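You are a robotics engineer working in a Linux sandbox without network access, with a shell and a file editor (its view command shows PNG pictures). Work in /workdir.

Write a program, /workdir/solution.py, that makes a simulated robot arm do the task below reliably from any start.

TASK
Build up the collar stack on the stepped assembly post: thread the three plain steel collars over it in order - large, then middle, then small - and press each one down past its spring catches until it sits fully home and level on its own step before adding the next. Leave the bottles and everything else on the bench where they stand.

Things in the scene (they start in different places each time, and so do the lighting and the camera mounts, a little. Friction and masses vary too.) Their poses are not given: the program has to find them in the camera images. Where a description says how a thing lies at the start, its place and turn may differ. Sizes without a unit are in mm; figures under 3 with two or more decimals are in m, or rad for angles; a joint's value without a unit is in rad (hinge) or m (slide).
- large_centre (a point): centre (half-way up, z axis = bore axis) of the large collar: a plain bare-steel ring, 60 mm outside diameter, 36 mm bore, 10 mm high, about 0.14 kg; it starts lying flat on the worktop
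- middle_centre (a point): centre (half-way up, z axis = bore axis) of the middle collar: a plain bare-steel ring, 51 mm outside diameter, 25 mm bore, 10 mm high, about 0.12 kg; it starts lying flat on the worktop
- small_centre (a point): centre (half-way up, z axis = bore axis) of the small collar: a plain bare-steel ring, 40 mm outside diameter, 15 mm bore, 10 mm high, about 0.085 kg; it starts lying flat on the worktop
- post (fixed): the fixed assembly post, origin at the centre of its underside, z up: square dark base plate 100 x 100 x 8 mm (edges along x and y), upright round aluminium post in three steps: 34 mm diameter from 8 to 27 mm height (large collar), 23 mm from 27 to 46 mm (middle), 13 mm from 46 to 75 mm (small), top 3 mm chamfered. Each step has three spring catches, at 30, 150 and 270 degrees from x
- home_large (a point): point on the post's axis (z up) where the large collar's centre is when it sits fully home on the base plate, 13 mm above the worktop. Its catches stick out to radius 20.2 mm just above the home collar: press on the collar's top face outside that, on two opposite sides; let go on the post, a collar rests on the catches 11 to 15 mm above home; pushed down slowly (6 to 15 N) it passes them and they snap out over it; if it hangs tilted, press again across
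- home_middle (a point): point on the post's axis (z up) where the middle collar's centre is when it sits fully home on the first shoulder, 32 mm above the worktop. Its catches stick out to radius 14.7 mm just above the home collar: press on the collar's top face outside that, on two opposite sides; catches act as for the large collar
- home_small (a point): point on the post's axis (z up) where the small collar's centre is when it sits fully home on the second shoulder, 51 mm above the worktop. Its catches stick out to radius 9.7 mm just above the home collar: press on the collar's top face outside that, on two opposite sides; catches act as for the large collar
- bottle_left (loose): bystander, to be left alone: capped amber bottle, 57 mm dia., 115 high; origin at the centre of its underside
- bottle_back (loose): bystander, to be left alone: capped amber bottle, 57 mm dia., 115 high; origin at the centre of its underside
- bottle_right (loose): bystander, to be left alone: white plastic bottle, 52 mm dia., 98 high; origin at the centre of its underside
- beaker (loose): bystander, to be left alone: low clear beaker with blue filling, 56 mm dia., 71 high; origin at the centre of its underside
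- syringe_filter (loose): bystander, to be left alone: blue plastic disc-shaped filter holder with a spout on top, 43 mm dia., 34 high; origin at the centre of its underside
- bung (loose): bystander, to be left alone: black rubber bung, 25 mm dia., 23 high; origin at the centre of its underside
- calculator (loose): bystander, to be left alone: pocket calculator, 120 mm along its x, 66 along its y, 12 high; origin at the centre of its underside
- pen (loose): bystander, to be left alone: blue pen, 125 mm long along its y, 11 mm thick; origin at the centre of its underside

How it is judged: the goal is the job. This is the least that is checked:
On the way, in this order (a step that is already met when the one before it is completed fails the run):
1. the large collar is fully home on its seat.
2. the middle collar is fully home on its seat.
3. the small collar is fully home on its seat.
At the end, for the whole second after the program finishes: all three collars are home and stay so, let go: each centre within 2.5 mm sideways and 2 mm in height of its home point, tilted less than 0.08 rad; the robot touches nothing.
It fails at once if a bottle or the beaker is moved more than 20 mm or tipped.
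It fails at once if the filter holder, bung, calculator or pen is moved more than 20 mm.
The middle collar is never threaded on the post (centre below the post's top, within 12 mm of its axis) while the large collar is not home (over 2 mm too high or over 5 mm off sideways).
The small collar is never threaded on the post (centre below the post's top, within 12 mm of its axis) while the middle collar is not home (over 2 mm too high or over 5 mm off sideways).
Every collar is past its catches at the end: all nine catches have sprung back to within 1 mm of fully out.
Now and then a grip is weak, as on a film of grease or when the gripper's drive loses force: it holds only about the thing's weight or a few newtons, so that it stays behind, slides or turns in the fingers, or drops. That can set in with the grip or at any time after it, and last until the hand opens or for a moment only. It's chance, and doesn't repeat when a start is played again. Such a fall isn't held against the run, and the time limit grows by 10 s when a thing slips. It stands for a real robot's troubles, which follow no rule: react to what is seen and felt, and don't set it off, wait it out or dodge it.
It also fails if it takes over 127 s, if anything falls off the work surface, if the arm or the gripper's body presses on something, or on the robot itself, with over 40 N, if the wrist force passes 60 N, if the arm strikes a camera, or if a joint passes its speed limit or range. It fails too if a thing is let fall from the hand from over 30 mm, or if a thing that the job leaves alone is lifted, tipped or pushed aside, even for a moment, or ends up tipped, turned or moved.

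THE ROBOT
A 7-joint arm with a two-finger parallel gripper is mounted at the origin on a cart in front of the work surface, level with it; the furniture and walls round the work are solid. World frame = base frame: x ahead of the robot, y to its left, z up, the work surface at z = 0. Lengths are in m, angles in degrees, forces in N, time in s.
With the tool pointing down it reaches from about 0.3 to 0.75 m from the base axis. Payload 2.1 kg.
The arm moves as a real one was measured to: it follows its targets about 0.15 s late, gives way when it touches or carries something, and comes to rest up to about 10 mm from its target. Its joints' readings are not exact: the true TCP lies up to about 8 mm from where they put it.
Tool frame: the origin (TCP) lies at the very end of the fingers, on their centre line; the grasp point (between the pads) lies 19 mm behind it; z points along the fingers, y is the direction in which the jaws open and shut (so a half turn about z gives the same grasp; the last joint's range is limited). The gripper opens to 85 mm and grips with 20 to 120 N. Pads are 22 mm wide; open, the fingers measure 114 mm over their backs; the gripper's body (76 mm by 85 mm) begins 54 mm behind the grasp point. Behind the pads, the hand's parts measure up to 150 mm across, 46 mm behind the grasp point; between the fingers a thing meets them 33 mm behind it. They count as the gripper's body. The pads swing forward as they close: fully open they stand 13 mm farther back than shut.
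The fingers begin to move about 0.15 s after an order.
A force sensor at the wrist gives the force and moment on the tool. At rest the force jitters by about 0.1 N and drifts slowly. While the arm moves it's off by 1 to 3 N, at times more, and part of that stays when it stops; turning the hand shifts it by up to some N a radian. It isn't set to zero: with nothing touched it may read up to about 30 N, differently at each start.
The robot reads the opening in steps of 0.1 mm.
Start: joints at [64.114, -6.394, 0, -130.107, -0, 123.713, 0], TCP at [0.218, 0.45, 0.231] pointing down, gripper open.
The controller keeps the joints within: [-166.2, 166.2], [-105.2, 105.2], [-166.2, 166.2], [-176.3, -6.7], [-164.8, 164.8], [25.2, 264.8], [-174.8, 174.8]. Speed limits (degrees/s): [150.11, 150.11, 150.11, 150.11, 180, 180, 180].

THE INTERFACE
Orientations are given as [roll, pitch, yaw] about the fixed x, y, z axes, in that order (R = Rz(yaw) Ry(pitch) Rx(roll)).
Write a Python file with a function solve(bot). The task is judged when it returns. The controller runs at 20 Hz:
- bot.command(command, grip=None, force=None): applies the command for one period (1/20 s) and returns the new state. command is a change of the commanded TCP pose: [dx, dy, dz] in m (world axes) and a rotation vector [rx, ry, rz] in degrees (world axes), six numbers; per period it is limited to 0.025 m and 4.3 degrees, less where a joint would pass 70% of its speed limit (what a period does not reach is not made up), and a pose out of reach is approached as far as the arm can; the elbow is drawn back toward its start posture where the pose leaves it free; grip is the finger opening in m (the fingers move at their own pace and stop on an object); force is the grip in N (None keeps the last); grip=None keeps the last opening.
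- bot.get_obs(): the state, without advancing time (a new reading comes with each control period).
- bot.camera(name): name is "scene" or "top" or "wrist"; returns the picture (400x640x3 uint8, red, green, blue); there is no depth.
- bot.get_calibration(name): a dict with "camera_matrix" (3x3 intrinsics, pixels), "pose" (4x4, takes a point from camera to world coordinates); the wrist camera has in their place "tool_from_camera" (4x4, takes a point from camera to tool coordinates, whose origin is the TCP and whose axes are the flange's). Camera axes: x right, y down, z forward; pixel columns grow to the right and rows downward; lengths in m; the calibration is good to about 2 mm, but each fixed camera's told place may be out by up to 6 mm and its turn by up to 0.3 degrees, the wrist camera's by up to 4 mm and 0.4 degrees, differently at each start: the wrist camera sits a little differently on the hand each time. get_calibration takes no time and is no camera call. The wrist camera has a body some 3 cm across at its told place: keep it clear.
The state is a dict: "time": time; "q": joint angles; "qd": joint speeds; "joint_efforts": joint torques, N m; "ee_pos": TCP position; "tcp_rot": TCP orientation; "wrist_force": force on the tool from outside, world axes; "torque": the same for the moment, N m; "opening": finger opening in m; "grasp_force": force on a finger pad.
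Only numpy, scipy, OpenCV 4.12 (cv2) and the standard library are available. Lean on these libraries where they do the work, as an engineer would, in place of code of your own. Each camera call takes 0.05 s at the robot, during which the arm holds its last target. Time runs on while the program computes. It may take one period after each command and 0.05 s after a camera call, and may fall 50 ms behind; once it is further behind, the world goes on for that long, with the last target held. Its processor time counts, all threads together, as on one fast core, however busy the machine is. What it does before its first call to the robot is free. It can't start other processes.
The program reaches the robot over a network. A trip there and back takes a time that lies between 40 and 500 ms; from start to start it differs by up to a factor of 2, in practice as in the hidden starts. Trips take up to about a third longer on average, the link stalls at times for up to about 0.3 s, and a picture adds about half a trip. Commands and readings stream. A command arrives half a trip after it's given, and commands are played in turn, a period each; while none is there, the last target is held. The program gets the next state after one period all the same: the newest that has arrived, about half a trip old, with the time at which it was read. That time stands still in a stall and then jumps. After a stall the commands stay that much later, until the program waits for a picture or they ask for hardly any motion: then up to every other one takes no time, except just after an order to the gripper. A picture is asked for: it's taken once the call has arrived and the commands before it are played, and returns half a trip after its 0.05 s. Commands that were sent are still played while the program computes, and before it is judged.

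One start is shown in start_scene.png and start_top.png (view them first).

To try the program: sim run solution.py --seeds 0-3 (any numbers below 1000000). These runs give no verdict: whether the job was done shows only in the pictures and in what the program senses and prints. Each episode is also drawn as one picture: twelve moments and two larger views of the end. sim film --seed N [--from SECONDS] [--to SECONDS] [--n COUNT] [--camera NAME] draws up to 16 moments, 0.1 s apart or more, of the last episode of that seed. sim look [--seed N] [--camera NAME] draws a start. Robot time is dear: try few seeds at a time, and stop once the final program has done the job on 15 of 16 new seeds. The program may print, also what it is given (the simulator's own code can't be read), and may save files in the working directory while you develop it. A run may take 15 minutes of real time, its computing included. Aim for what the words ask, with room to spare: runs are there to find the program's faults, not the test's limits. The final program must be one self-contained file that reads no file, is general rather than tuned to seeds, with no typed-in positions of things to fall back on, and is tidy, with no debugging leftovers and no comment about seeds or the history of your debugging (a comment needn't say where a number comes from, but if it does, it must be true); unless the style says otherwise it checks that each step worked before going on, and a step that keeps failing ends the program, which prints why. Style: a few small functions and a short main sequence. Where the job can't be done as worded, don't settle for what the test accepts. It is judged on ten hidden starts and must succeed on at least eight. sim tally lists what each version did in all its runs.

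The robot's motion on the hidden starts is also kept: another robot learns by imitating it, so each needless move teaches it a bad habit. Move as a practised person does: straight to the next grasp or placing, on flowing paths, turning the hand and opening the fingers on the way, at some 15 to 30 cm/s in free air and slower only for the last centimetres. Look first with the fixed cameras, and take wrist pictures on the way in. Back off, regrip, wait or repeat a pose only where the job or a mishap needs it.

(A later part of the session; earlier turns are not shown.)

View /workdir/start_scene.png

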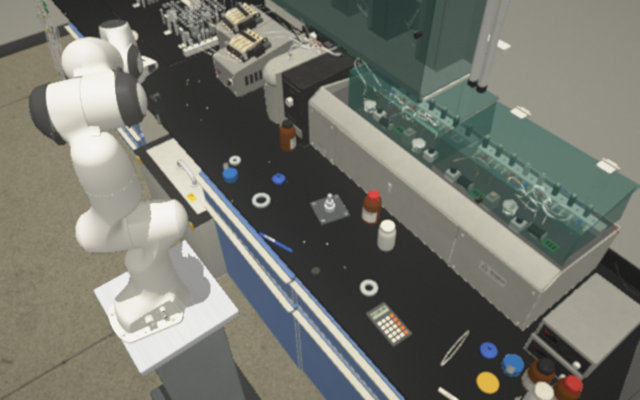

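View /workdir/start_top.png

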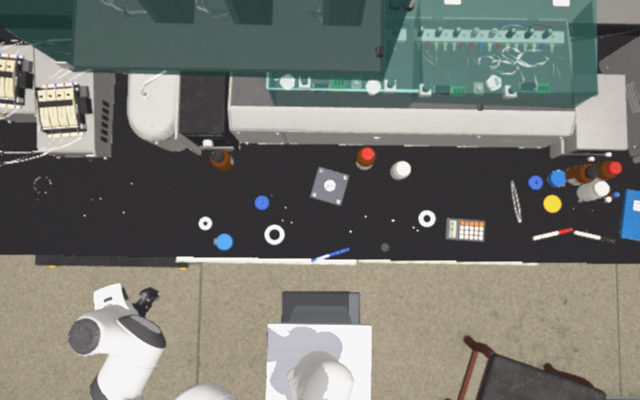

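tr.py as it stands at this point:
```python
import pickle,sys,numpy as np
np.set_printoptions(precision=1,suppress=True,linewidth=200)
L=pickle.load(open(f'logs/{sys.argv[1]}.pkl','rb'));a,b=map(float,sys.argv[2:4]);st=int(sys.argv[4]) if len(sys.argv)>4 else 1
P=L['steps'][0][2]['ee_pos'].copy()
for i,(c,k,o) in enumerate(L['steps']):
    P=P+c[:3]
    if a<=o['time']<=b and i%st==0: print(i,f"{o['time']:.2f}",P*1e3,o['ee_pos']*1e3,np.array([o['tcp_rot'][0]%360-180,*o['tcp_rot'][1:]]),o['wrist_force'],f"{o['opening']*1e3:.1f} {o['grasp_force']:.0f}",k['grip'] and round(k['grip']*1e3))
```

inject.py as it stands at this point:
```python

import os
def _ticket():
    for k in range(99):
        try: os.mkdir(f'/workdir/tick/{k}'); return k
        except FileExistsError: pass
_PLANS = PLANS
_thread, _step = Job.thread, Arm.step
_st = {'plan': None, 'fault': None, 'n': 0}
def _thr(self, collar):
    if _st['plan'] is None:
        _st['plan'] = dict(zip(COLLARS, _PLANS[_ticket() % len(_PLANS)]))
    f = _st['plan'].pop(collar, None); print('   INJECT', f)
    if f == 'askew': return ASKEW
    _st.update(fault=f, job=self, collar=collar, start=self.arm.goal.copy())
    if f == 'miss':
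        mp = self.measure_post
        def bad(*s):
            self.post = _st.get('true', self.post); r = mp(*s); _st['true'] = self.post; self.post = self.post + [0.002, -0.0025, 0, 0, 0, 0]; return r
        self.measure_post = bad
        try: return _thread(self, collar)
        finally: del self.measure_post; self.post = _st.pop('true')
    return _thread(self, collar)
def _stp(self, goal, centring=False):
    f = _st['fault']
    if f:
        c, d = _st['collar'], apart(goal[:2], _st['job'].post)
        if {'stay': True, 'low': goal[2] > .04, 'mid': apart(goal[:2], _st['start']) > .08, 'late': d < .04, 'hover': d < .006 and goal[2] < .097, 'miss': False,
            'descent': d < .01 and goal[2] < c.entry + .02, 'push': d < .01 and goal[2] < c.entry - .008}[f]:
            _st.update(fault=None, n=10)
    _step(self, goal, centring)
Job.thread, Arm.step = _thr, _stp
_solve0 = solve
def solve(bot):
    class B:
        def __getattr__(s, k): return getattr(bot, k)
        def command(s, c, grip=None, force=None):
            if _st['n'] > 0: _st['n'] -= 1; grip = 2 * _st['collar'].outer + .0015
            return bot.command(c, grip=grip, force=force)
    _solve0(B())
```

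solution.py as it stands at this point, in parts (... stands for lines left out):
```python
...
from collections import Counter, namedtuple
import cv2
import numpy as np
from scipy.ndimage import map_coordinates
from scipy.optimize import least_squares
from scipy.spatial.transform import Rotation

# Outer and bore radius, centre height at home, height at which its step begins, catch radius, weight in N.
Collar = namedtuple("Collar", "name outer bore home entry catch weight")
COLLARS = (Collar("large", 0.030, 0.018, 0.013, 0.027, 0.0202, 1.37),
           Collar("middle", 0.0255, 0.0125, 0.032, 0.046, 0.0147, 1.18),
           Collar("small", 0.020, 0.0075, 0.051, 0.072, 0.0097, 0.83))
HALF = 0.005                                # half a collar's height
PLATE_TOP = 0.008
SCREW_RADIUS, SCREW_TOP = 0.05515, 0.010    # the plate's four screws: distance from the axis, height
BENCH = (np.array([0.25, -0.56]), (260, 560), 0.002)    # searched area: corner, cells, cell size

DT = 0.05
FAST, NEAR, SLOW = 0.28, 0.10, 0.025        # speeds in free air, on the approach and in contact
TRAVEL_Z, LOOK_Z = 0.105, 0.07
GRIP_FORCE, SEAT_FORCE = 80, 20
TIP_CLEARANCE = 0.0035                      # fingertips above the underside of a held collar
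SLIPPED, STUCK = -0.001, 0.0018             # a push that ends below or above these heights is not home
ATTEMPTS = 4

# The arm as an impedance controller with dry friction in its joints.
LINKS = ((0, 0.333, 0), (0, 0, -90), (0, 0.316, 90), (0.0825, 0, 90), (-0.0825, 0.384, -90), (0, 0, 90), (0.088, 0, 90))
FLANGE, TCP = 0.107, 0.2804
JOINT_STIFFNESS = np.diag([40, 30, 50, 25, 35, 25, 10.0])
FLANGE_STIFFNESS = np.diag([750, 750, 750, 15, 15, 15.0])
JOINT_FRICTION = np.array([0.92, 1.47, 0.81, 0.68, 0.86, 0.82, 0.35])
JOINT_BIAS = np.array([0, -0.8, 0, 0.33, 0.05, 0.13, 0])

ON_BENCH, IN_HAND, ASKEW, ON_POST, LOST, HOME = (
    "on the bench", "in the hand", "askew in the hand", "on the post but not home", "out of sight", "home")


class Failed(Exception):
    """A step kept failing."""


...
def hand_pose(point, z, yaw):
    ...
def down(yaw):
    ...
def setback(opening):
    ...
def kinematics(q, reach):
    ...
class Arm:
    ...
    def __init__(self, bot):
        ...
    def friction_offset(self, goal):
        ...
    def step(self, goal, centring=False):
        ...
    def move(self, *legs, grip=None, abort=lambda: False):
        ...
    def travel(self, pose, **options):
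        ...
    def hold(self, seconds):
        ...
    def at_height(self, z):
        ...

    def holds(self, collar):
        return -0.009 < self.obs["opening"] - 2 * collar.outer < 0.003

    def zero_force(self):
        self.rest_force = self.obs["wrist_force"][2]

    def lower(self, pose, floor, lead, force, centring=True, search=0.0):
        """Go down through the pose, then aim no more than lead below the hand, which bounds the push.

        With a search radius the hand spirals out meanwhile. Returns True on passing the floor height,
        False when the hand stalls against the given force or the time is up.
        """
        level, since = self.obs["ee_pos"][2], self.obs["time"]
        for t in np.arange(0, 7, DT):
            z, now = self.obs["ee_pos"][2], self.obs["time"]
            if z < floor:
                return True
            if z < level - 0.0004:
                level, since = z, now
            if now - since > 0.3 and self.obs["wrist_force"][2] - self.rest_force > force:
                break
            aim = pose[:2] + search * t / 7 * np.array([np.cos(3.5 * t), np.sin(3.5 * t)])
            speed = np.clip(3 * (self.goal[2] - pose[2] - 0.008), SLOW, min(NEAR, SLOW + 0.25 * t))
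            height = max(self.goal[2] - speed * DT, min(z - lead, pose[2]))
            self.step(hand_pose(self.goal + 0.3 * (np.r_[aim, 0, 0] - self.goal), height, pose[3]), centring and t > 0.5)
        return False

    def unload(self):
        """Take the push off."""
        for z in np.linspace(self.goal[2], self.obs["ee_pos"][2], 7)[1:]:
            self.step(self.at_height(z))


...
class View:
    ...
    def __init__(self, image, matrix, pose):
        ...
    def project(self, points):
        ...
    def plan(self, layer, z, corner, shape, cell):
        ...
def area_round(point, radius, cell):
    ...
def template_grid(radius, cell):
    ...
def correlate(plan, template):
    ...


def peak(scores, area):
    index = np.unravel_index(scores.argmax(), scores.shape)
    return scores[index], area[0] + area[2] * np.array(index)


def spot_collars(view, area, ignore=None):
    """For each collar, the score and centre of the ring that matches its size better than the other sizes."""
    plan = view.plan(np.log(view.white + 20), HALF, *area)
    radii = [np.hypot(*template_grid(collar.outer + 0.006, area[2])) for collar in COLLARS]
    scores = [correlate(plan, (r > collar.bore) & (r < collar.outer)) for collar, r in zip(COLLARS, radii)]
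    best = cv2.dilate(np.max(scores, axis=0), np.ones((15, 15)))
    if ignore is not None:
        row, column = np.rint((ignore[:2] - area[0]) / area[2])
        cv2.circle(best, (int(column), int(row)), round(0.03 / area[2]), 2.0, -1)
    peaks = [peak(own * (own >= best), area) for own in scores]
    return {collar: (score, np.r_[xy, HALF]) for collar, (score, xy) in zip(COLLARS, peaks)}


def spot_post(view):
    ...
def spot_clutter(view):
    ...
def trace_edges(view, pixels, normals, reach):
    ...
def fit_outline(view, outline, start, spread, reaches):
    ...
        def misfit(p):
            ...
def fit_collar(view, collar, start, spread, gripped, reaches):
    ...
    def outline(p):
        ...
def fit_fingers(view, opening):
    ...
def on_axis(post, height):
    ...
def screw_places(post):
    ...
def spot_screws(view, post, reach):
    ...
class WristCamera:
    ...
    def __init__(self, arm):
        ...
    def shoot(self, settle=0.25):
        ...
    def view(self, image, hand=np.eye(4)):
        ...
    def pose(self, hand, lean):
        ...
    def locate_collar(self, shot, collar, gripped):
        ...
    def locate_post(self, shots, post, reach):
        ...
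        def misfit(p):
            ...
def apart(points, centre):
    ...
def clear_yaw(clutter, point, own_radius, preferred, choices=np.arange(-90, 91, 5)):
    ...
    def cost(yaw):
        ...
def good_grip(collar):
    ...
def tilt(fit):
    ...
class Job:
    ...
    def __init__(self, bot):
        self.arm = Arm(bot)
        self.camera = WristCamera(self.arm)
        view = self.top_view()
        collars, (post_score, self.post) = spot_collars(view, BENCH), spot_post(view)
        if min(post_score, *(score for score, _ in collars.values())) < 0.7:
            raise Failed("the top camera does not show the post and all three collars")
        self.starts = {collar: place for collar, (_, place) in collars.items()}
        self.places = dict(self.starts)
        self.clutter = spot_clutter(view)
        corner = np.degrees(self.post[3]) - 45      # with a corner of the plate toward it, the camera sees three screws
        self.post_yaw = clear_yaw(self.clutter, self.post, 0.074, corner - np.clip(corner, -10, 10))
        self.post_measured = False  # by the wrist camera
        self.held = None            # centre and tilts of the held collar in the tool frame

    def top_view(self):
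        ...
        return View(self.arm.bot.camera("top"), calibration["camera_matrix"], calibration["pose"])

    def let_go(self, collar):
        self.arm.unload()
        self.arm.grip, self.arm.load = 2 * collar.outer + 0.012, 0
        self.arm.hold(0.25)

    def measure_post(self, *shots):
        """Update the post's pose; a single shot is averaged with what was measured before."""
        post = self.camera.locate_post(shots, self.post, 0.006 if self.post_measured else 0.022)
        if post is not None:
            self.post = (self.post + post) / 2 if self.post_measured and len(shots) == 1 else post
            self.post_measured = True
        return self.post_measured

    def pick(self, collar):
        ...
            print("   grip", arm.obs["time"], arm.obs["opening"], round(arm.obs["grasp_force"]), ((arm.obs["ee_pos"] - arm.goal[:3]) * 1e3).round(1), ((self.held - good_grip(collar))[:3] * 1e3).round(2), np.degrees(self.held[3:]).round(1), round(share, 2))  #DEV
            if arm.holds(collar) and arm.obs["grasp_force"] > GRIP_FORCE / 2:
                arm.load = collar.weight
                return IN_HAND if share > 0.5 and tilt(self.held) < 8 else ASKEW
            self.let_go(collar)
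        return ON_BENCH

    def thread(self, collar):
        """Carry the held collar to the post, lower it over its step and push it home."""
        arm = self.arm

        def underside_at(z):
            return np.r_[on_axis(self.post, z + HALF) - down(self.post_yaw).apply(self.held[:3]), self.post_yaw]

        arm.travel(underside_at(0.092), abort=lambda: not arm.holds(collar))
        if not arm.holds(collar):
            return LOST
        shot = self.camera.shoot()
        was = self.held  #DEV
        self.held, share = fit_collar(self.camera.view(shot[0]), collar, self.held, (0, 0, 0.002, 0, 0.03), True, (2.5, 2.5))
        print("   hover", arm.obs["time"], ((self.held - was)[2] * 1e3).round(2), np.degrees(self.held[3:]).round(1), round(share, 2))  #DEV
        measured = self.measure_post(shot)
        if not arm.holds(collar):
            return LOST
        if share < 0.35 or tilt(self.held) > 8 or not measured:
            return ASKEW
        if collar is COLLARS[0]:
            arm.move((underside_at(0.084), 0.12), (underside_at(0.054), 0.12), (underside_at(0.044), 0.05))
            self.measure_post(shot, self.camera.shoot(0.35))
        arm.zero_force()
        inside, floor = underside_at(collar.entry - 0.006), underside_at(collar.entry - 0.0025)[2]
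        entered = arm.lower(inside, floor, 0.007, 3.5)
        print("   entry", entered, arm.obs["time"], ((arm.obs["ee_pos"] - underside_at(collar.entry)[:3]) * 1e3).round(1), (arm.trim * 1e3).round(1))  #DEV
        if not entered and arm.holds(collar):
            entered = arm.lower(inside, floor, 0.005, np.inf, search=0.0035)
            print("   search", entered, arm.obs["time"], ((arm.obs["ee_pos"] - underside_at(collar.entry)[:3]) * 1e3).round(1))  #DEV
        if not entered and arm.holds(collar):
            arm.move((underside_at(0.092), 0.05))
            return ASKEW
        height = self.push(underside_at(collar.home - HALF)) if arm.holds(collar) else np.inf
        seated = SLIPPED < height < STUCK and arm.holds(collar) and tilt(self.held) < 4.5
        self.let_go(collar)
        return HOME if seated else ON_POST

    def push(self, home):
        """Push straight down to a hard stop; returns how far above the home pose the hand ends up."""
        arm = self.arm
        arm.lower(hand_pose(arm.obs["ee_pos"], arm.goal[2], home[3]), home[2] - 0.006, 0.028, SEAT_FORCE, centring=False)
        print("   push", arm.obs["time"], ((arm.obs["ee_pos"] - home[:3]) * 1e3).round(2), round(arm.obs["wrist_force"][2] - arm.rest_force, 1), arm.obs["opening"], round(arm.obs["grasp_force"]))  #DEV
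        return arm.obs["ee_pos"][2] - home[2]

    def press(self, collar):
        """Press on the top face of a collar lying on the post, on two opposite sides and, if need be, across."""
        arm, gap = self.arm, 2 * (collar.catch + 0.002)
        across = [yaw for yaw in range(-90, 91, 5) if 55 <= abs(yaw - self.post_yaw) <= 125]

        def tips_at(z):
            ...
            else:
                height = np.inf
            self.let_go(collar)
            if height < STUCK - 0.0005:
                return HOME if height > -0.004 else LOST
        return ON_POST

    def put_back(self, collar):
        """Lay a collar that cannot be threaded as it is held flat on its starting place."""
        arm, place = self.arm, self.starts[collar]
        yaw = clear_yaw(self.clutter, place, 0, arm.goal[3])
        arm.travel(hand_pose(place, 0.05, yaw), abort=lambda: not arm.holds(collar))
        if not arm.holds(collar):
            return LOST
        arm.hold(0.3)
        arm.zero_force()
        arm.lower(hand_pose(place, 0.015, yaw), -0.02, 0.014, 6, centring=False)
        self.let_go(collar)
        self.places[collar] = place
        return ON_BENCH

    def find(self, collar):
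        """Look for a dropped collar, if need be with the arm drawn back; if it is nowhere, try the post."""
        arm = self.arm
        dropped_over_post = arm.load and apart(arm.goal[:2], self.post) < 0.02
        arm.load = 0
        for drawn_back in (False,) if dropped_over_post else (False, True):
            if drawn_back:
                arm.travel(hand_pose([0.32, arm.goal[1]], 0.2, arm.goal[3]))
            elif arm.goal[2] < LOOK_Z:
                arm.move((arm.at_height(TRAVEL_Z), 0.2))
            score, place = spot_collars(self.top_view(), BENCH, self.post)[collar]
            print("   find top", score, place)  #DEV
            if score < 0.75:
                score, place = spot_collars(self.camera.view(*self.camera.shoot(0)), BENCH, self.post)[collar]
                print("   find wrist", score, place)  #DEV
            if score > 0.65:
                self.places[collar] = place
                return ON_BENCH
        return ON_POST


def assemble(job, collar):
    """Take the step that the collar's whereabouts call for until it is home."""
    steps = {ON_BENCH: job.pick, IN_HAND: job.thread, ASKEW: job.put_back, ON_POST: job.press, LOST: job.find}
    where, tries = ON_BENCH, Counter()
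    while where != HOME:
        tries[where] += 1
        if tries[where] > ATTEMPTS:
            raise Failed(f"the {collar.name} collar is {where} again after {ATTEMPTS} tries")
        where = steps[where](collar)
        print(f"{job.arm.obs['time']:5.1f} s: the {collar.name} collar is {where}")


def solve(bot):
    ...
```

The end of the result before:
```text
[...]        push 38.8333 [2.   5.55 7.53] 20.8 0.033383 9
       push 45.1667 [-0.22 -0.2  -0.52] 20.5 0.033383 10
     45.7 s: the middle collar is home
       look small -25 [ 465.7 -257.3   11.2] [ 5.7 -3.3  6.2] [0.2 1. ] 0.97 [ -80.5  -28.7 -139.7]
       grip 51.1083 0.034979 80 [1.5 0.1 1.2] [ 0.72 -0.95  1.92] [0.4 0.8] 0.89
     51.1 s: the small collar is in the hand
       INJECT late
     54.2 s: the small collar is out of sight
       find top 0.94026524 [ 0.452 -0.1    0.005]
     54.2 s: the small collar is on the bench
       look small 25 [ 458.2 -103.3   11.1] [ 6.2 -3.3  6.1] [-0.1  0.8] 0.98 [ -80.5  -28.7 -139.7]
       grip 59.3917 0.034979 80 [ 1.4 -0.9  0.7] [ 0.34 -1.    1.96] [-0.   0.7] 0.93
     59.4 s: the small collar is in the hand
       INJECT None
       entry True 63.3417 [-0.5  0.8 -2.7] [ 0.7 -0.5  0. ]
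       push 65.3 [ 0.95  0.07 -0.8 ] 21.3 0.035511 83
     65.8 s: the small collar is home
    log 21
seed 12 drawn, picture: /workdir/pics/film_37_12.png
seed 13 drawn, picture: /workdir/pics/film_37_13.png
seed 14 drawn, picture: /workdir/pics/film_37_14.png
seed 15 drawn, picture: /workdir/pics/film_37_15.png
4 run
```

```bash
cd /workdir; python3 tr.py 20 25.6 33.4 4; python3 tr.py 21 35.3 39 3; python3 - <<'E'
import pickle,numpy as np
np.set_printoptions(precision=2,suppress=True)
S=pickle.load(open('logs/20.pkl','rb'))['steps']
W=lambda a,b:np.mean([np.r_[o['wrist_force'],o['torque']] for _,_,o in S if a<o['time']<b],0)
z=W(24.55,24.9)
for t in np.arange(26,33,.5):
    d=W(t,t+.5)-z;F,T=d[:3],d[3:];h=-.277;print(t,F,np.array([(h*F[0]-T[1])/F[2],(T[0]+h*F[1])/F[2]])*1e3)
E
```

```text
436 25.60 [562.5 -76.9  47.7] [557.6 -74.5  58.4] [-0.   0.1 24.9] [ 4.6  3.8 -3.2] 46.2 82 37
440 25.74 [563.1 -76.9  46. ] [557.6 -74.5  55.9] [-0.   0.1 24.9] [ 4.5  3.8 -3.1] 46.2 82 37
444 25.98 [563.2 -77.   45.4] [557.9 -74.3  53.2] [ 0.  -0.  24.9] [3.4 4.  2.5] 46.2 83 37
448 26.18 [563.1 -77.   45.4] [558.  -74.2  53.1] [ 0.1 -0.1 25. ] [3.3 4.  3.6] 46.2 83 37
452 26.40 [563.1 -77.   46. ] [558.  -74.2  53. ] [ 0.1 -0.1 25. ] [3.1 4.  4.5] 46.2 83 37
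456 26.60 [563.2 -77.   46. ] [558.  -74.2  53. ] [ 0.1 -0.1 25.1] [3.  4.1 5.1] 46.2 83 37
460 26.76 [563.1 -76.8  46. ] [558.  -74.2  52.9] [ 0.1 -0.1 25.1] [2.9 4.1 5.7] 46.2 83 37
464 27.00 [562.4 -76.7  46. ] [558.  -74.2  52.9] [ 0.1 -0.1 25.1] [2.6 4.1 6.3] 46.2 83 37
468 27.18 [561.6 -76.9  46. ] [558.  -74.2  52.9] [ 0.1 -0.1 25.1] [2.6 4.1 6.7] 46.2 83 37
472 27.38 [561.3 -77.2  46. ] [558.  -74.2  52.8] [ 0.1 -0.1 25.1] [2.5 4.1 7.1] 46.2 83 37
476 27.60 [561.4 -77.7  46. ] [558.  -74.2  52.7] [ 0.1 -0.1 25.1] [2.5 4.3 7.6] 46.2 83 37
480 27.80 [562.5 -78.2  46. ] [558.1 -74.2  52.8] [ 0.1 -0.1 25.1] [2.3 4.6 8. ] 46.2 83 37
484 28.00 [564.3 -78.4  46. ] [558.1 -74.3  52.7] [ 0.1 -0.1 25. ] [2.4 4.9 8.3] 46.2 84 37
488 28.20 [565.3 -78.1  46. ] [558.1 -74.3  52.7] [ 0.1 -0.1 25.1] [2.  5.1 8.3] 46.2 84 37
492 28.33 [565.  -77.5  46. ] [558.2 -74.3  52.8] [ 0.1 -0.1 25.1] [1.4 5.  8. ] 46.2 83 37
496 28.58 [562.3 -76.6  46. ] [558.9 -74.7  53.3] [ 0.1 -0.2 25.1] [3.3 4.4 4.1] 46.2 83 37
500 28.77 [560.6 -76.3  46. ] [558.9 -74.7  53.3] [ 0.  -0.2 25.1] [3.3 4.1 4.3] 46.2 83 37
504 28.83 [559.5 -76.7  46. ] [558.9 -74.7  53.3] [ 0.  -0.2 25.1] [3.4 3.9 4.2] 46.2 83 37
508 29.20 [558.9 -77.5  46. ] [558.9 -74.6  53.2] [-0.  -0.1 25.1] [3.5 3.7 5.2] 46.2 83 37
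512 29.40 [559.  -78.5  46. ] [558.9 -74.7  53.1] [-0.  -0.1 25.1] [3.4 3.9 6.2] 46.2 83 37
516 29.58 [560.2 -79.1  46. ] [558.9 -74.7  53.2] [-0.  -0.2 25. ] [3.5 4.2 7.1] 46.2 83 37
520 29.76 [563.1 -79.2  46. ] [558.9 -74.7  53.1] [ 0.  -0.2 25. ] [3.4 4.9 7.4] 46.2 83 37
524 29.98 [563.9 -78.3  46. ] [558.9 -74.8  53.1] [ 0.  -0.2 25. ] [3.4 5.5 7.6] 46.2 83 37
528 30.19 [563.7 -76.9  46. ] [558.9 -74.8  53.1] [ 0.1 -0.2 25. ] [3.2 5.4 7.8] 46.2 83 37
532 30.40 [560.6 -75.6  46. ] [559.  -74.8  53.1] [ 0.1 -0.2 25. ] [2.5 4.8 7. ] 46.2 83 37
536 30.60 [557.9 -75.2  46. ] [559.  -74.7  53.2] [ 0.  -0.2 25. ] [2.7 4.2 6.4] 46.2 83 37
540 30.77 [556.4 -75.8  46. ] [559.1 -74.6  53.2] [-0.  -0.2 25.1] [2.9 3.6 6.4] 46.2 83 37
544 30.98 [555.9 -77.3  46. ] [559.  -74.7  53.1] [-0.1 -0.1 25.1] [3.4 3.2 7. ] 46.2 83 37
548 31.20 [556.3 -78.8  46. ] [559.  -74.6  53. ] [-0.1 -0.2 25.1] [3.5 3.6 9. ] 46.2 84 37
552 31.39 [559.4 -79.8  46. ] [558.9 -74.7  53. ] [-0.2 -0.3 25. ] [4.  4.3 8.8] 46.2 84 37
556 31.59 [561.7 -79.6  46. ] [558.9 -74.8  53.1] [-0.2 -0.4 25. ] [4.2 5.4 8.6] 46.2 84 37
560 31.80 [561.5 -77.9  46.2] [558.9 -74.9  53.1] [-0.1 -0.4 25. ] [4.2 6.2 8.6] 46.2 84 37
564 31.92 [562.  -76.1  46.1] [558.9 -74.9  53.1] [-0.1 -0.4 25. ] [3.8 6.3 8.6] 46.2 84 37
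568 32.19 [560.8 -74.8  46. ] [559.1 -74.9  53.2] [-0.1 -0.4 25. ] [3.  5.3 7. ] 46.2 83 37
572 32.39 [556.1 -74.3  46. ] [559.1 -74.8  53.2] [-0.1 -0.4 25. ] [2.9 4.2 6.7] 46.2 83 37
576 32.60 [554.  -75.3  46. ] [559.1 -74.7  53.2] [-0.2 -0.4 25.1] [2.9 3.1 6.7] 46.2 83 37
580 32.79 [554.  -77.3  46. ] [559.1 -74.7  53.2] [-0.2 -0.3 25.1] [3.2 2.8 6.9] 46.2 83 37
584 33.00 [555.4 -79.3  46. ] [558.9 -74.7  53.1] [-0.2 -0.4 25.1] [4.7 2.9 8.5] 46.2 84 37
588 33.20 [556.4 -79.9  46.6] [558.8 -74.8  53.1] [-0.4 -0.5 25.1] [5.3 4.3 8.1] 46.2 84 37
592 33.40 [556.3 -79.4  47.6] [558.8 -74.9  53.2] [-0.4 -0.6 25. ] [5.2 5.6 8.2] 46.2 84 37
609 35.31 [505.8 -16.1  75.8] [505.3 -13.9  75.8] [ 0.1 -0.   5.1] [-1.4 -2.   3.3] 33.4 0 33
612 35.44 [509.4 -16.1  68. ] [505.3 -13.7  75.8] [ 0.1 -0.   5.1] [-1.3 -2.1  3.4] 33.4 0 33
615 35.61 [509.8 -16.   63.6] [505.3 -13.7  75.8] [ 0.1 -0.   5.1] [-1.3 -1.9  3.5] 33.4 0 33
618 35.77 [509.6 -15.9  59.7] [505.3 -13.7  75.8] [ 0.1 -0.   5.1] [-1.3 -1.9  3.5] 33.4 0 33
621 35.93 [509.4 -15.9  55.9] [505.3 -13.7  75.7] [ 0.1 -0.   5.1] [-1.3 -2.   3.8] 33.4 0 33
624 36.06 [509.2 -15.9  52.2] [504.4 -13.8  73.6] [0.1 0.2 5.1] [-1.3 -1.9  3.6] 33.4 0 33
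627 36.20 [509.4 -15.9  51.3] [504.4 -14.   68.3] [0.  0.2 5.1] [-1.5 -2.   3.7] 33.4 0 33
630 36.20 [509.5 -15.9  51.3] [504.4 -14.   68.3] [0.  0.2 5.1] [-1.5 -2.   3.7] 33.4 0 33
633 36.51 [509.6 -16.   51.3] [505.2 -12.9  60.6] [0.  0.1 5.1] [-1.7 -1.7  4.3] 33.4 0 33
636 36.68 [510.2 -16.2  50. ] [505.3 -12.   58.7] [0.  0.  5.2] [-2.1 -0.4  7.3] 33.4 1 33
639 36.83 [510.9 -16.6  48.6] [505.5 -11.7  57.6] [ 0.  -0.   5.2] [-2.4  0.   7.9] 33.4 2 33
642 36.92 [511.  -17.   48.2] [505.5 -11.6  57.4] [ 0.  -0.   5.2] [-2.4  0.1  7.8] 33.4 2 33
645 37.07 [511.  -17.3  48.2] [505.5 -11.6  57.4] [ 0.  -0.   5.2] [-2.5 -0.1  7.9] 33.4 2 33
648 37.27 [511.  -17.4  49.2] [505.5 -11.6  57.3] [ 0.1 -0.   5.2] [-2.4  0.3  8.2] 33.4 2 33
651 37.42 [511.2 -16.6  47.7] [505.5 -11.2  56.6] [ 0.1 -0.   5.2] [-2.5  1.   8.9] 33.4 2 33
654 37.57 [511.3 -15.3  44. ] [505.4 -10.8  55.8] [ 0.1 -0.   5.3] [-2.5  1.5  9. ] 33.4 2 33
657 37.72 [511.4 -14.8  40.2] [505.4 -10.8  55.7] [ 0.1 -0.   5.3] [-2.5  1.6  9. ] 33.4 3 33
660 37.84 [511.7 -14.6  36.4] [505.4 -10.8  55.7] [ 0.1 -0.   5.3] [-2.5  1.6  9.1] 33.4 3 33
663 38.01 [512.1 -14.5  32.7] [505.4 -10.7  55.6] [ 0.1 -0.   5.2] [-2.5  0.7  9.3] 33.4 2 33
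666 38.15 [512.4 -14.4  28.9] [505.6  -9.9  53.6] [ 0.1 -0.1  5.2] [-2.6  1.2  9.8] 33.4 2 33
669 38.33 [512.5 -14.3  25.1] [507.1  -8.5  49.3] [ 0.1 -0.3  5.2] [-1.1  1.4  9.4] 33.4 3 33
672 38.46 [512.5 -14.3  21.3] [507.4  -8.4  48.3] [ 0.1 -0.4  5.1] [-5.7  1.6 17.9] 33.4 7 33
675 38.62 [512.5 -14.2  17.9] [507.4  -8.4  48.3] [ 0.1 -0.4  5.1] [-5.1  1.8 19.1] 33.4 8 33
678 38.78 [512.5 -14.2  17.8] [507.2  -8.4  48. ] [ 0.1 -0.4  5.1] [-5.4  1.7 23. ] 33.4 9 33
681 38.92 [512.5 -14.2  27. ] [507.2  -8.4  47.9] [ 0.1 -0.4  5.1] [-6.5  1.9 26.4] 33.4 10 33
26.0 [-1.37  0.24  6.83] [-20.21   8.31]
26.5 [-1.74  0.31  8.47] [-19.09  11.02]
27.0 [-2.07  0.29  9.7 ] [-18.22  10.94]
27.5 [-2.2   0.71 10.84] [-17.38   9.87]
28.0 [-2.6   1.18 10.72] [-17.73  11.5 ]
28.5 [-1.27  0.34  7.08] [-18.39   8.06]
29.0 [-1.13  0.01  8.5 ] [-17.4    9.84]
29.5 [-1.19  1.04 10.24] [-17.53  11.31]
30.0 [-1.66  1.47 10.2 ] [-17.15  10.56]
30.5 [-1.7  -0.06  9.4 ] [-18.77  10.34]
31.0 [-0.96  0.02 11.59] [-16.33   9.57]
31.5 [-0.53  2.19 11.56] [-16.37   9.45]
32.0 [-1.66  1.01  9.81] [-16.2    8.92]
32.5 [-1.31 -0.82  9.94] [-14.77   7.44]
```

```bash
cd /workdir; python3 - <<'E'
s=open('/workdir/solution.py').read()
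def R(a,b):
    global s
    assert s.count(a)==1,a
    s=s.replace(a,b)
R('centring=True, search=0.0):','centring=True):')
R('''        With a search radius the hand spirals out meanwhile. Returns True on passing the floor height,
        False when the hand stalls against the given force or the time is up.
''','''        Returns True on passing the floor height, False on stalling against the given force.
''')
R('np.arange(0, 7, DT)','np.arange(0, 6, DT)')
R('''            aim = pose[:2] + search * t / 7 * np.array([np.cos(3.5 * t), np.sin(3.5 * t)])
''','')
R('self.goal + 0.3 * (np.r_[aim, 0, 0] - self.goal)','0.7 * self.goal + 0.3 * pose')
R('area, ignore=None):','area, ignore=()):')
R('''    if ignore is not None:
        row, column = np.rint((ignore[:2] - area[0]) / area[2])
        cv2.circle(best, (int(column), int(row)), round(0.03 / area[2]), 2.0, -1)
''','''    for point in ignore:
        row, column = np.rint((point[:2] - area[0]) / area[2])
        cv2.circle(best, (int(column), int(row)), round(0.012 / area[2]), 2.0, -1)
''')
a=s.index('    def measure_post(');b=s.index('    def pick(')
s=s[:a]+'''    def measure_post(self, *shots, trust=1.0):
        """Move the post's pose toward what the shots show; returns whether it has been measured at all."""
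        post = self.camera.locate_post(shots, self.post, 0.007 if self.post_measured else 0.022)
        if post is not None:
            self.post = self.post + trust * (post - self.post) if self.post_measured else post
            self.post_measured = True
        return self.post_measured

'''+s[b:]
a=s.index('    def thread(');b=s.index('    def put_back(')
s=s[:a]+'''    def underside_at(self, height):
        """The hand pose that puts the held collar round the post's axis with its underside at this height."""
        return np.r_[on_axis(self.post, height + HALF) - down(self.post_yaw).apply(self.held[:3]), self.post_yaw]

    def tips_at(self, height, opening, yaw):
        """The hand pose that puts the fingertips either side of the post's axis at this height."""
        return np.r_[on_axis(self.post, height) - [0, 0, setback(opening)], yaw]

    def carry(self, collar):
        """Bring the collar over the post, check that it has not slipped and measure the post."""
        arm = self.arm
        arm.travel(self.underside_at(HOVER_Z), abort=lambda: not arm.holds(collar))
        if not arm.holds(collar):
            return LOST
        shot = self.camera.shoot()
        was = self.held  #DEV
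        self.held, share = fit_collar(self.camera.view(shot[0]), collar, self.held, (0, 0, 0.002, 0, 0.03), True, (2.5, 2.5))
        print("   hover", arm.obs["time"], ((self.held - was)[2] * 1e3).round(2), np.degrees(self.held[3:]).round(1), round(share, 2))  #DEV
        measured = self.measure_post(shot, trust=0.5)
        if not arm.holds(collar):
            return LOST
        if share < 0.35 or tilt(self.held) > 8 or not measured:
            return ASKEW
        if collar is COLLARS[0]:    # its bore clears the upper steps, so a second look on the way down is safe
            arm.move((self.underside_at(0.084), 0.12), (self.underside_at(0.054), 0.12), (self.underside_at(0.044), 0.05))
            self.measure_post(shot, self.camera.shoot(0.35))
        return OVER_POST

    def thread(self, collar):
        """Lower the collar onto its step, looking again if it lands on the shoulder, and push it home."""
        arm = self.arm
        for _ in range(3):
            arm.zero_force()
            entered = arm.lower(self.underside_at(collar.entry - 0.006), self.underside_at(collar.entry - 0.0025)[2], 0.007, 3.5)
            print("   entry", entered, arm.obs["time"], ((arm.obs["ee_pos"] - self.underside_at(collar.entry)[:3]) * 1e3).round(1), (arm.trim * 1e3).round(1))  #DEV
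            if entered or not arm.holds(collar):
                break
            arm.move((self.underside_at(collar.entry + 0.01), 0.05))
            self.measure_post(self.camera.shoot(0.35))
        else:
            arm.move((self.underside_at(HOVER_Z), 0.05))
            return ASKEW
        home = self.underside_at(collar.home - HALF)
        height = arm.push(hand_pose(arm.obs["ee_pos"], *home[2:])) if arm.holds(collar) else np.inf
        print("   xy", ((arm.obs["ee_pos"] - home[:3]) * 1e3).round(2))  #DEV
        seated = SLIPPED < height < STUCK and arm.holds(collar) and tilt(self.held) < 4.5
        self.let_go(collar)
        return HOME if seated else ON_POST

    def press(self, collar):
        """Press on the top face of a collar lying on the post, on two opposite sides and, if need be, across."""
        arm, gap = self.arm, 2 * (collar.catch + 0.002)
        across = [yaw for yaw in range(-90, 91, 5) if 55 <= abs(yaw - self.post_yaw) <= 125]
        for yaw in (self.post_yaw, clear_yaw(self.clutter, self.post, PLATE_REACH, self.post_yaw, across)):
            above = self.tips_at(collar.entry + 0.026, gap, yaw)
            if arm.goal[2] < above[2]:
                arm.move((arm.at_height(above[2]), NEAR))
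            arm.grip = gap
            if apart(arm.goal[:2], above) < 0.015 and abs(yaw - arm.goal[3]) < 1:
                arm.move((above, NEAR))
            else:
                arm.travel(above)
            arm.hold(0.3)
            arm.zero_force()
            height = arm.push(self.tips_at(collar.home + HALF - 0.0006, gap, yaw))      # the fingers give a little
            self.let_go(collar)
            if height < STUCK:
                return HOME if height > -0.003 else LOST
            if height > 0.016:      # it lies on the shoulder: pinch it toward the axis
                arm.grip = 2 * collar.outer + 0.018
                arm.move((self.tips_at(collar.entry + 0.004, 2 * collar.outer, yaw), SLOW))
                arm.grip = 2 * collar.outer - 0.002
                arm.hold(0.6)
                self.let_go(collar)
        return ON_POST

'''+s[b:]
R('''    def unload(self):''','''    def push(self, home):
        """Push slowly down to a hard stop; returns how far above the home pose the hand ends up."""
        self.lower(hand_pose(home, self.goal[2], home[3]), home[2] - 0.005, 0.028, SEAT_FORCE, centring=False)
        print("   push", self.obs["time"], ((self.obs["ee_pos"] - home[:3]) * 1e3).round(2), round(self.obs["wrist_force"][2] - self.rest_force, 1), self.obs["opening"], round(self.obs["grasp_force"]))  #DEV
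        return self.obs["ee_pos"][2] - home[2]

    def unload(self):''')
R('TRAVEL_Z, LOOK_Z = 0.105, 0.07','TRAVEL_Z, HOVER_Z, LOOK_Z = 0.105, 0.092, 0.07')
R('PLATE_TOP = 0.008\n','PLATE_TOP, PLATE_REACH = 0.008, 0.074       # the plate\'s height, and a radius that takes in its corners\n')
R('self.post, 0.074, corner','self.post, PLATE_REACH, corner')
R('''ON_BENCH, IN_HAND, ASKEW, ON_POST, LOST, HOME = (
    "on the bench", "in the hand", "askew in the hand", "on the post but not home", "out of sight", "home")''',
'''ON_BENCH, IN_HAND, OVER_POST, HOME = "on the bench", "in the hand", "over the post", "home"
ASKEW, ON_POST, LOST = "held unfit for threading", "on the post but not home", "out of sight"''')
R('''{ON_BENCH: job.pick, IN_HAND: job.thread, ASKEW: job.put_back, ON_POST: job.press, LOST: job.find}''',
'''{ON_BENCH: job.pick, IN_HAND: job.carry, OVER_POST: job.thread,
             ASKEW: job.put_back, ON_POST: job.press, LOST: job.find}''')
R('''        arm.load = 0
        for drawn''','''        arm.load = 0
        others = [*self.clutter[1], *(self.starts[other] for other in COLLARS[COLLARS.index(collar) + 1:])]
        for drawn''')
R('self.top_view(), BENCH, self.post)','self.top_view(), BENCH, others)')
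R('''            if score < 0.75:
                score, place = spot_collars(self.camera.view(*self.camera.shoot(0)), BENCH, self.post)[collar]
''','''            if score < 0.85:
                close = spot_collars(self.camera.view(*self.camera.shoot(0)), BENCH, others)[collar]
                score, place = max((score, place), close, key=lambda found: found[0])
''')
R('if score > 0.65:','if score > 0.7:')
open('/workdir/solution.py','w').write(s)
s=open('/workdir/inject.py').read()
a=s.index("    if f == 'miss':");b=s.index('def _stp')
s=s[:a]+'''    r = _thread(self, collar)
    if f == 'miss': self.post = self.post + [0.002, -0.003, 0, 0, 0, 0]
    if f == 'off':
        self.arm.move((self.underside_at(collar.entry + .004) + [.003, .0035, 0, 0], .05)); self.let_go(collar); return ON_POST
    return r
'''+s[b:]
s=s.replace('Job.thread','Job.carry').replace("'miss': False,","'miss': False, 'off': False,")
open('/workdir/inject.py','w').write(s)
E
. ./mk.sh; mk "[('miss','miss','miss'),('off','off','late'),('hover','late','mid'),('late','low','descent')]"; sim run fault.py --seeds 16-19 | grep -v -e printed -e '  post' -e '  hover' -e 'over the post' -e 'in the hand'
```

```text
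seed 16: ran (58.03 s, 0.14 s of it while the program computed)
  peaks (forces smoothed over 0.04 s; joint_speed as a share of its limit): {'wrist_N': 31.4, 'joint_speed': 0.53}
       look large 35 [505.6 310.5  10.9] [7.6 8.5 5.9] [-0.7  1.5] 1.0 [ -83.3  -25.8 -140.4]
       grip 5.8833 0.055062 85 [1.8 0.6 1.9] [-0.16 -0.93  2.18] [-0.4  1.4] 0.97
       INJECT off
     12.8 s: the large collar is on the post but not home
       push 16.8417 [-0.31  0.49  0.17] 20.1 0.044422 10
     17.4 s: the large collar is home
       look middle 25 [ 410.  -313.2   10.4] [6.  4.8 5.4] [-0.4  1.2] 0.99 [ -83.3  -25.8 -140.4]
       grip 23.0667 0.046284000000000006 83 [2.8 0.6 1.4] [-1.93 -1.01  1.68] [-0.1  0.7] 0.94
       INJECT off
     28.3 s: the middle collar is on the post but not home
       push 32.3917 [ 0.71  0.21 -0.  ] 20.3 0.033383 10
     33.0 s: the middle collar is home
       look small 45 [416.9 233.5  10.7] [6.9 7.5 5.7] [-0.   2.2] 0.95 [ -83.3  -25.8 -140.4]
       grip 38.4667 0.034713 80 [2.2 0.1 1. ] [-0.22 -1.05  1.41] [0. 2.] 0.93
       INJECT late
     41.8 s: the small collar is out of sight
       find top 0.6501095 [0.7   0.36  0.005]
       find wrist 1.0 [0.604 0.272 0.005]
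     42.7 s: the small collar is on the bench
       look small -45 [616.6 264.8  12.1] [12.6 -7.2  7.1] [ 4.  12.2] 0.11 [ -83.3  -25.8 -140.4]
     45.7 s: the small collar is out of sight
       find top 0.63349146 [0.62  0.242 0.005]
       find wrist 0.63349146 [0.62  0.242 0.005]
       find top 0.6517073 [0.7   0.36  0.005]
       find wrist 0.6517073 [0.7   0.36  0.005]
     49.8 s: the small collar is on the post but not home
       push 55.0833 [-0.13  0.29 -0.07] 20.0 0.023408 10
     55.6 s: the small collar is home
    log 24
seed 17: ran (84.98 s, 0.12 s of it while the program computed)
  peaks (forces smoothed over 0.04 s; joint_speed as a share of its limit): {'wrist_N': 40.7, 'joint_speed': 0.52}
       look large 45 [ 423.  -301.1    8.9] [11.  -5.1  3.9] [-0.9  0.1] 1.0 [ -78.7  -25.8 -140.1]
       grip 7.725 0.055461 87 [4.3 1.1 0. ] [-3.5  -1.08 -0.83] [-0.6 -0.4] 0.96
       INJECT late
     11.0 s: the large collar is out of sight
       find top 0.39849505 [0.32  0.426 0.005]
       find wrist 1.0 [0.676 0.146 0.005]
     12.0 s: the large collar is on the bench
       look large -90 [639.7 145.8  55. ] [-36.3  -0.2  50. ] [-10.1   0.7] 0.08 [ -78.7  -25.8 -140.1]
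     15.4 s: the large collar is out of sight
       find top 0.92852813 [ 0.452 -0.048  0.005]
     15.4 s: the large collar is on the bench
       look large -10 [464.2 -52.2  14.5] [12.2 -4.2  9.5] [-0.4  8.4] 0.99 [ -78.7  -25.8 -140.1]
       grip 21.6083 0.054796000000000004 83 [0.3 0.2 0.4] [-1.2  -1.06  3.05] [-0.1  6.4] 0.99
       INJECT None
     24.4 s: the large collar is held unfit for threading
     30.4 s: the large collar is on the bench
       look large 25 [ 413.9 -297.8   11.1] [ 1.9 -1.8  6.1] [-0.7  0.6] 0.98 [ -78.7  -25.8 -140.1]
       grip 35.3 0.054929000000000006 85 [ 1.8 -0.5  1.6] [-0.26 -1.11  2.83] [-0.6  0.7] 0.97
       INJECT None
       entry True 42.075 [-0.6  0.4 -3.2] [ 0.8 -0.2  0. ]
       push 43.85 [ 1.11 -0.46  0.1 ] 21.0 0.054796000000000004 87
       xy [ 0.37 -0.34  0.1 ]
     44.4 s: the large collar is home
       look middle -10 [487.9 308.5  11. ] [11.9  0.5  6. ] [1.5 3.2] 1.0 [ -78.7  -25.8 -140.1]
       grip 50.675 0.046284000000000006 83 [ 1.6 -0.3  1.3] [-2.23 -0.84  1.89] [1.6 2.3] 0.97
       INJECT low
     52.7 s: the middle collar is out of sight
       find top 0.9726302 [0.48  0.32  0.005]
     52.7 s: the middle collar is on the bench
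       look middle 35 [490.3 320.7  11.3] [10.3  0.7  6.3] [0.7 2.4] 1.0 [ -78.7  -25.8 -140.1]
       grip 58.7583 0.046151000000000005 83 [ 2.5 -0.8  1.6] [-0.69 -0.96  2.03] [1.2 1.9] 0.95
       INJECT None
       entry True 64.1583 [-0.1 -0.4 -3.2] [ 1.8 -0.3  0. ]
       push 65.8167 [0.64 0.47 0.68] 20.2 0.046151000000000005 85
       xy [ 0.45 -0.26  0.68]
     66.3 s: the middle collar is home
       look small 25 [437.  172.2  10.3] [11.   0.2  5.3] [0.4 2.7] 0.97 [ -78.7  -25.8 -140.1]
       grip 71.975 0.034713 80 [1.7 0.2 1.1] [-1.07 -1.05  1.34] [0.7 2.3] 0.9
       INJECT descent
       entry True 76.5917 [-0.2  0.4 -2.9] [ 0.5 -0.2  0. ]
       xy [-0.38 -0.04 23.08]
     77.2 s: the small collar is on the post but not home
       push 81.9833 [-0.11  0.12  0.44] 24.8 0.023408 12
     82.5 s: the small collar is home
    log 25
seed 18: ran (53.05 s, 0.06 s of it while the program computed)
  peaks (forces smoothed over 0.04 s; joint_speed as a share of its limit): {'wrist_N': 29.73, 'joint_speed': 0.35}
       look large 35 [ 588.  -201.1   10.3] [ 2.  -9.1  5.3] [-1.5  0.6] 1.0 [ -83.4  -24.5 -139.8]
       grip 7.3917 0.055727000000000006 85 [3.5 1.6 1.5] [-1.83 -0.99  0.79] [-1.1  0. ] 0.95
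       INJECT hover
     10.5 s: the large collar is out of sight
       find top 0.3939134 [0.328 0.426 0.005]
       find wrist 0.3939134 [0.328 0.426 0.005]
     11.5 s: the large collar is on the post but not home
       push 15.3667 [ 2.07 -1.35 -1.23] 20.7 0.044422 10
     15.9 s: the large collar is home
       look middle -20 [588.4 360.6  12.2] [ 4.4 -3.4  7.2] [-0.   1.5] 1.0 [ -83.4  -24.5 -139.8]
       grip 21.7917 0.046018 82 [ 1.1 -0.3  1.8] [-1.08 -0.74  2.3 ] [0.1 1.7] 0.94
       INJECT late
     25.3 s: the middle collar is out of sight
       find top 0.33436647 [ 0.304 -0.234  0.005]
       find wrist 0.42883798 [0.572 0.002 0.005]
     26.2 s: the middle collar is on the post but not home
       push 30.1083 [ 0.4   0.04 -1.17] 25.7 0.033383 13
     30.7 s: the middle collar is home
       look small 5 [457.8 168.2  10.5] [ 3.8 -3.8  5.5] [-1.1  2.5] 0.96 [ -83.4  -24.5 -139.8]
       grip 35.8667 0.034713 80 [1.8 0.  1.1] [-1.1  -0.88  1.39] [-0.6  2.1] 0.91
       INJECT mid
     38.7 s: the small collar is out of sight
       find top 0.60974777 [0.616 0.034 0.005]
       find wrist 0.9117373 [0.454 0.06  0.005]
     39.6 s: the small collar is on the bench
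       look small -5 [453.1  60.2  10.8] [-0.9  0.2  5.8] [-1.1  2.6] 0.99 [ -83.4  -24.5 -139.8]
       grip 44.1833 0.035112000000000004 80 [1.4 0.2 0.8] [-1.98 -0.9   1.57] [-0.5  2.1] 0.91
       INJECT None
       entry True 48.025 [-1.1  0.1 -2.7] [0.9 0.  0. ]
       push 50.1 [-0.08  0.26 -0.09] 24.5 0.035112000000000004 83
       xy [-1.14  0.34 -0.09]
     50.6 s: the small collar is home
    log 23
seed 19: ran (45.72 s, 0.12 s of it while the program computed)
  peaks (forces smoothed over 0.04 s; joint_speed as a share of its limit): {'wrist_N': 30.18, 'joint_speed': 0.23}
       look large 35 [468.4 383.2  11. ] [ 2.4 -4.8  6. ] [-0.8  1.4] 1.0 [ -82.2  -27.2 -142.4]
       grip 5.5917 0.055062 85 [1.6 0.7 2.1] [ 0.47 -0.93  2.43] [-0.7  1. ] 0.97
       INJECT miss
       entry True 12.275 [-1.5  2.4 -3.3] [ 1.3 -1.4  0. ]
       push 13.75 [0.08 0.17 0.35] 24.4 0.055062 88
       xy [-1.56  2.45  0.35]
     14.3 s: the large collar is home
       look middle 5 [ 506.3 -227.5   11.7] [ 0.3 -7.5  6.7] [-0.6 -0.2] 0.98 [ -82.2  -27.2 -142.4]
       grip 19.9417 0.045752 83 [2.6 1.1 1.7] [-0.68 -0.99  3.09] [-0.5  0.8] 0.95
       INJECT miss
       entry False 24.9 [1.3 0.6 0.5] [ 1.8 -1.8  0. ]
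       entry False 27.025 [ 1.9 -3.3  2.3] [ 0.3 -0.3  0. ]
       entry True 29.6167 [-0.5  0.2 -2.6] [ 0.5 -0.   0. ]
       push 31.2167 [0.63 0.7  0.5 ] 20.6 0.045619 87
       xy [0.02 0.72 0.5 ]
     31.8 s: the middle collar is home
       look small 5 [435.6 149.6  10.9] [ 1.6 -4.4  5.9] [-0.3  1.8] 0.99 [ -82.2  -27.2 -142.4]
       grip 36.6333 0.034447 80 [1.7 0.4 1.2] [-0.2  -0.93  2.54] [0.1 2.1] 0.91
       INJECT miss
       entry True 40.6333 [-2.1  2.1 -4.1] [ 1.3 -0.7  0. ]
       push 42.7917 [0.13 0.66 0.19] 28.6 0.034447 84
       xy [-2.14  2.58  0.19]
     43.3 s: the small collar is home
    log 22
seed 16 drawn, picture: /workdir/pics/film_41_16.png
seed 17 drawn, picture: /workdir/pics/film_41_17.png
seed 18 drawn, picture: /workdir/pics/film_41_18.png
seed 19 drawn, picture: /workdir/pics/film_41_19.png
4 run
```

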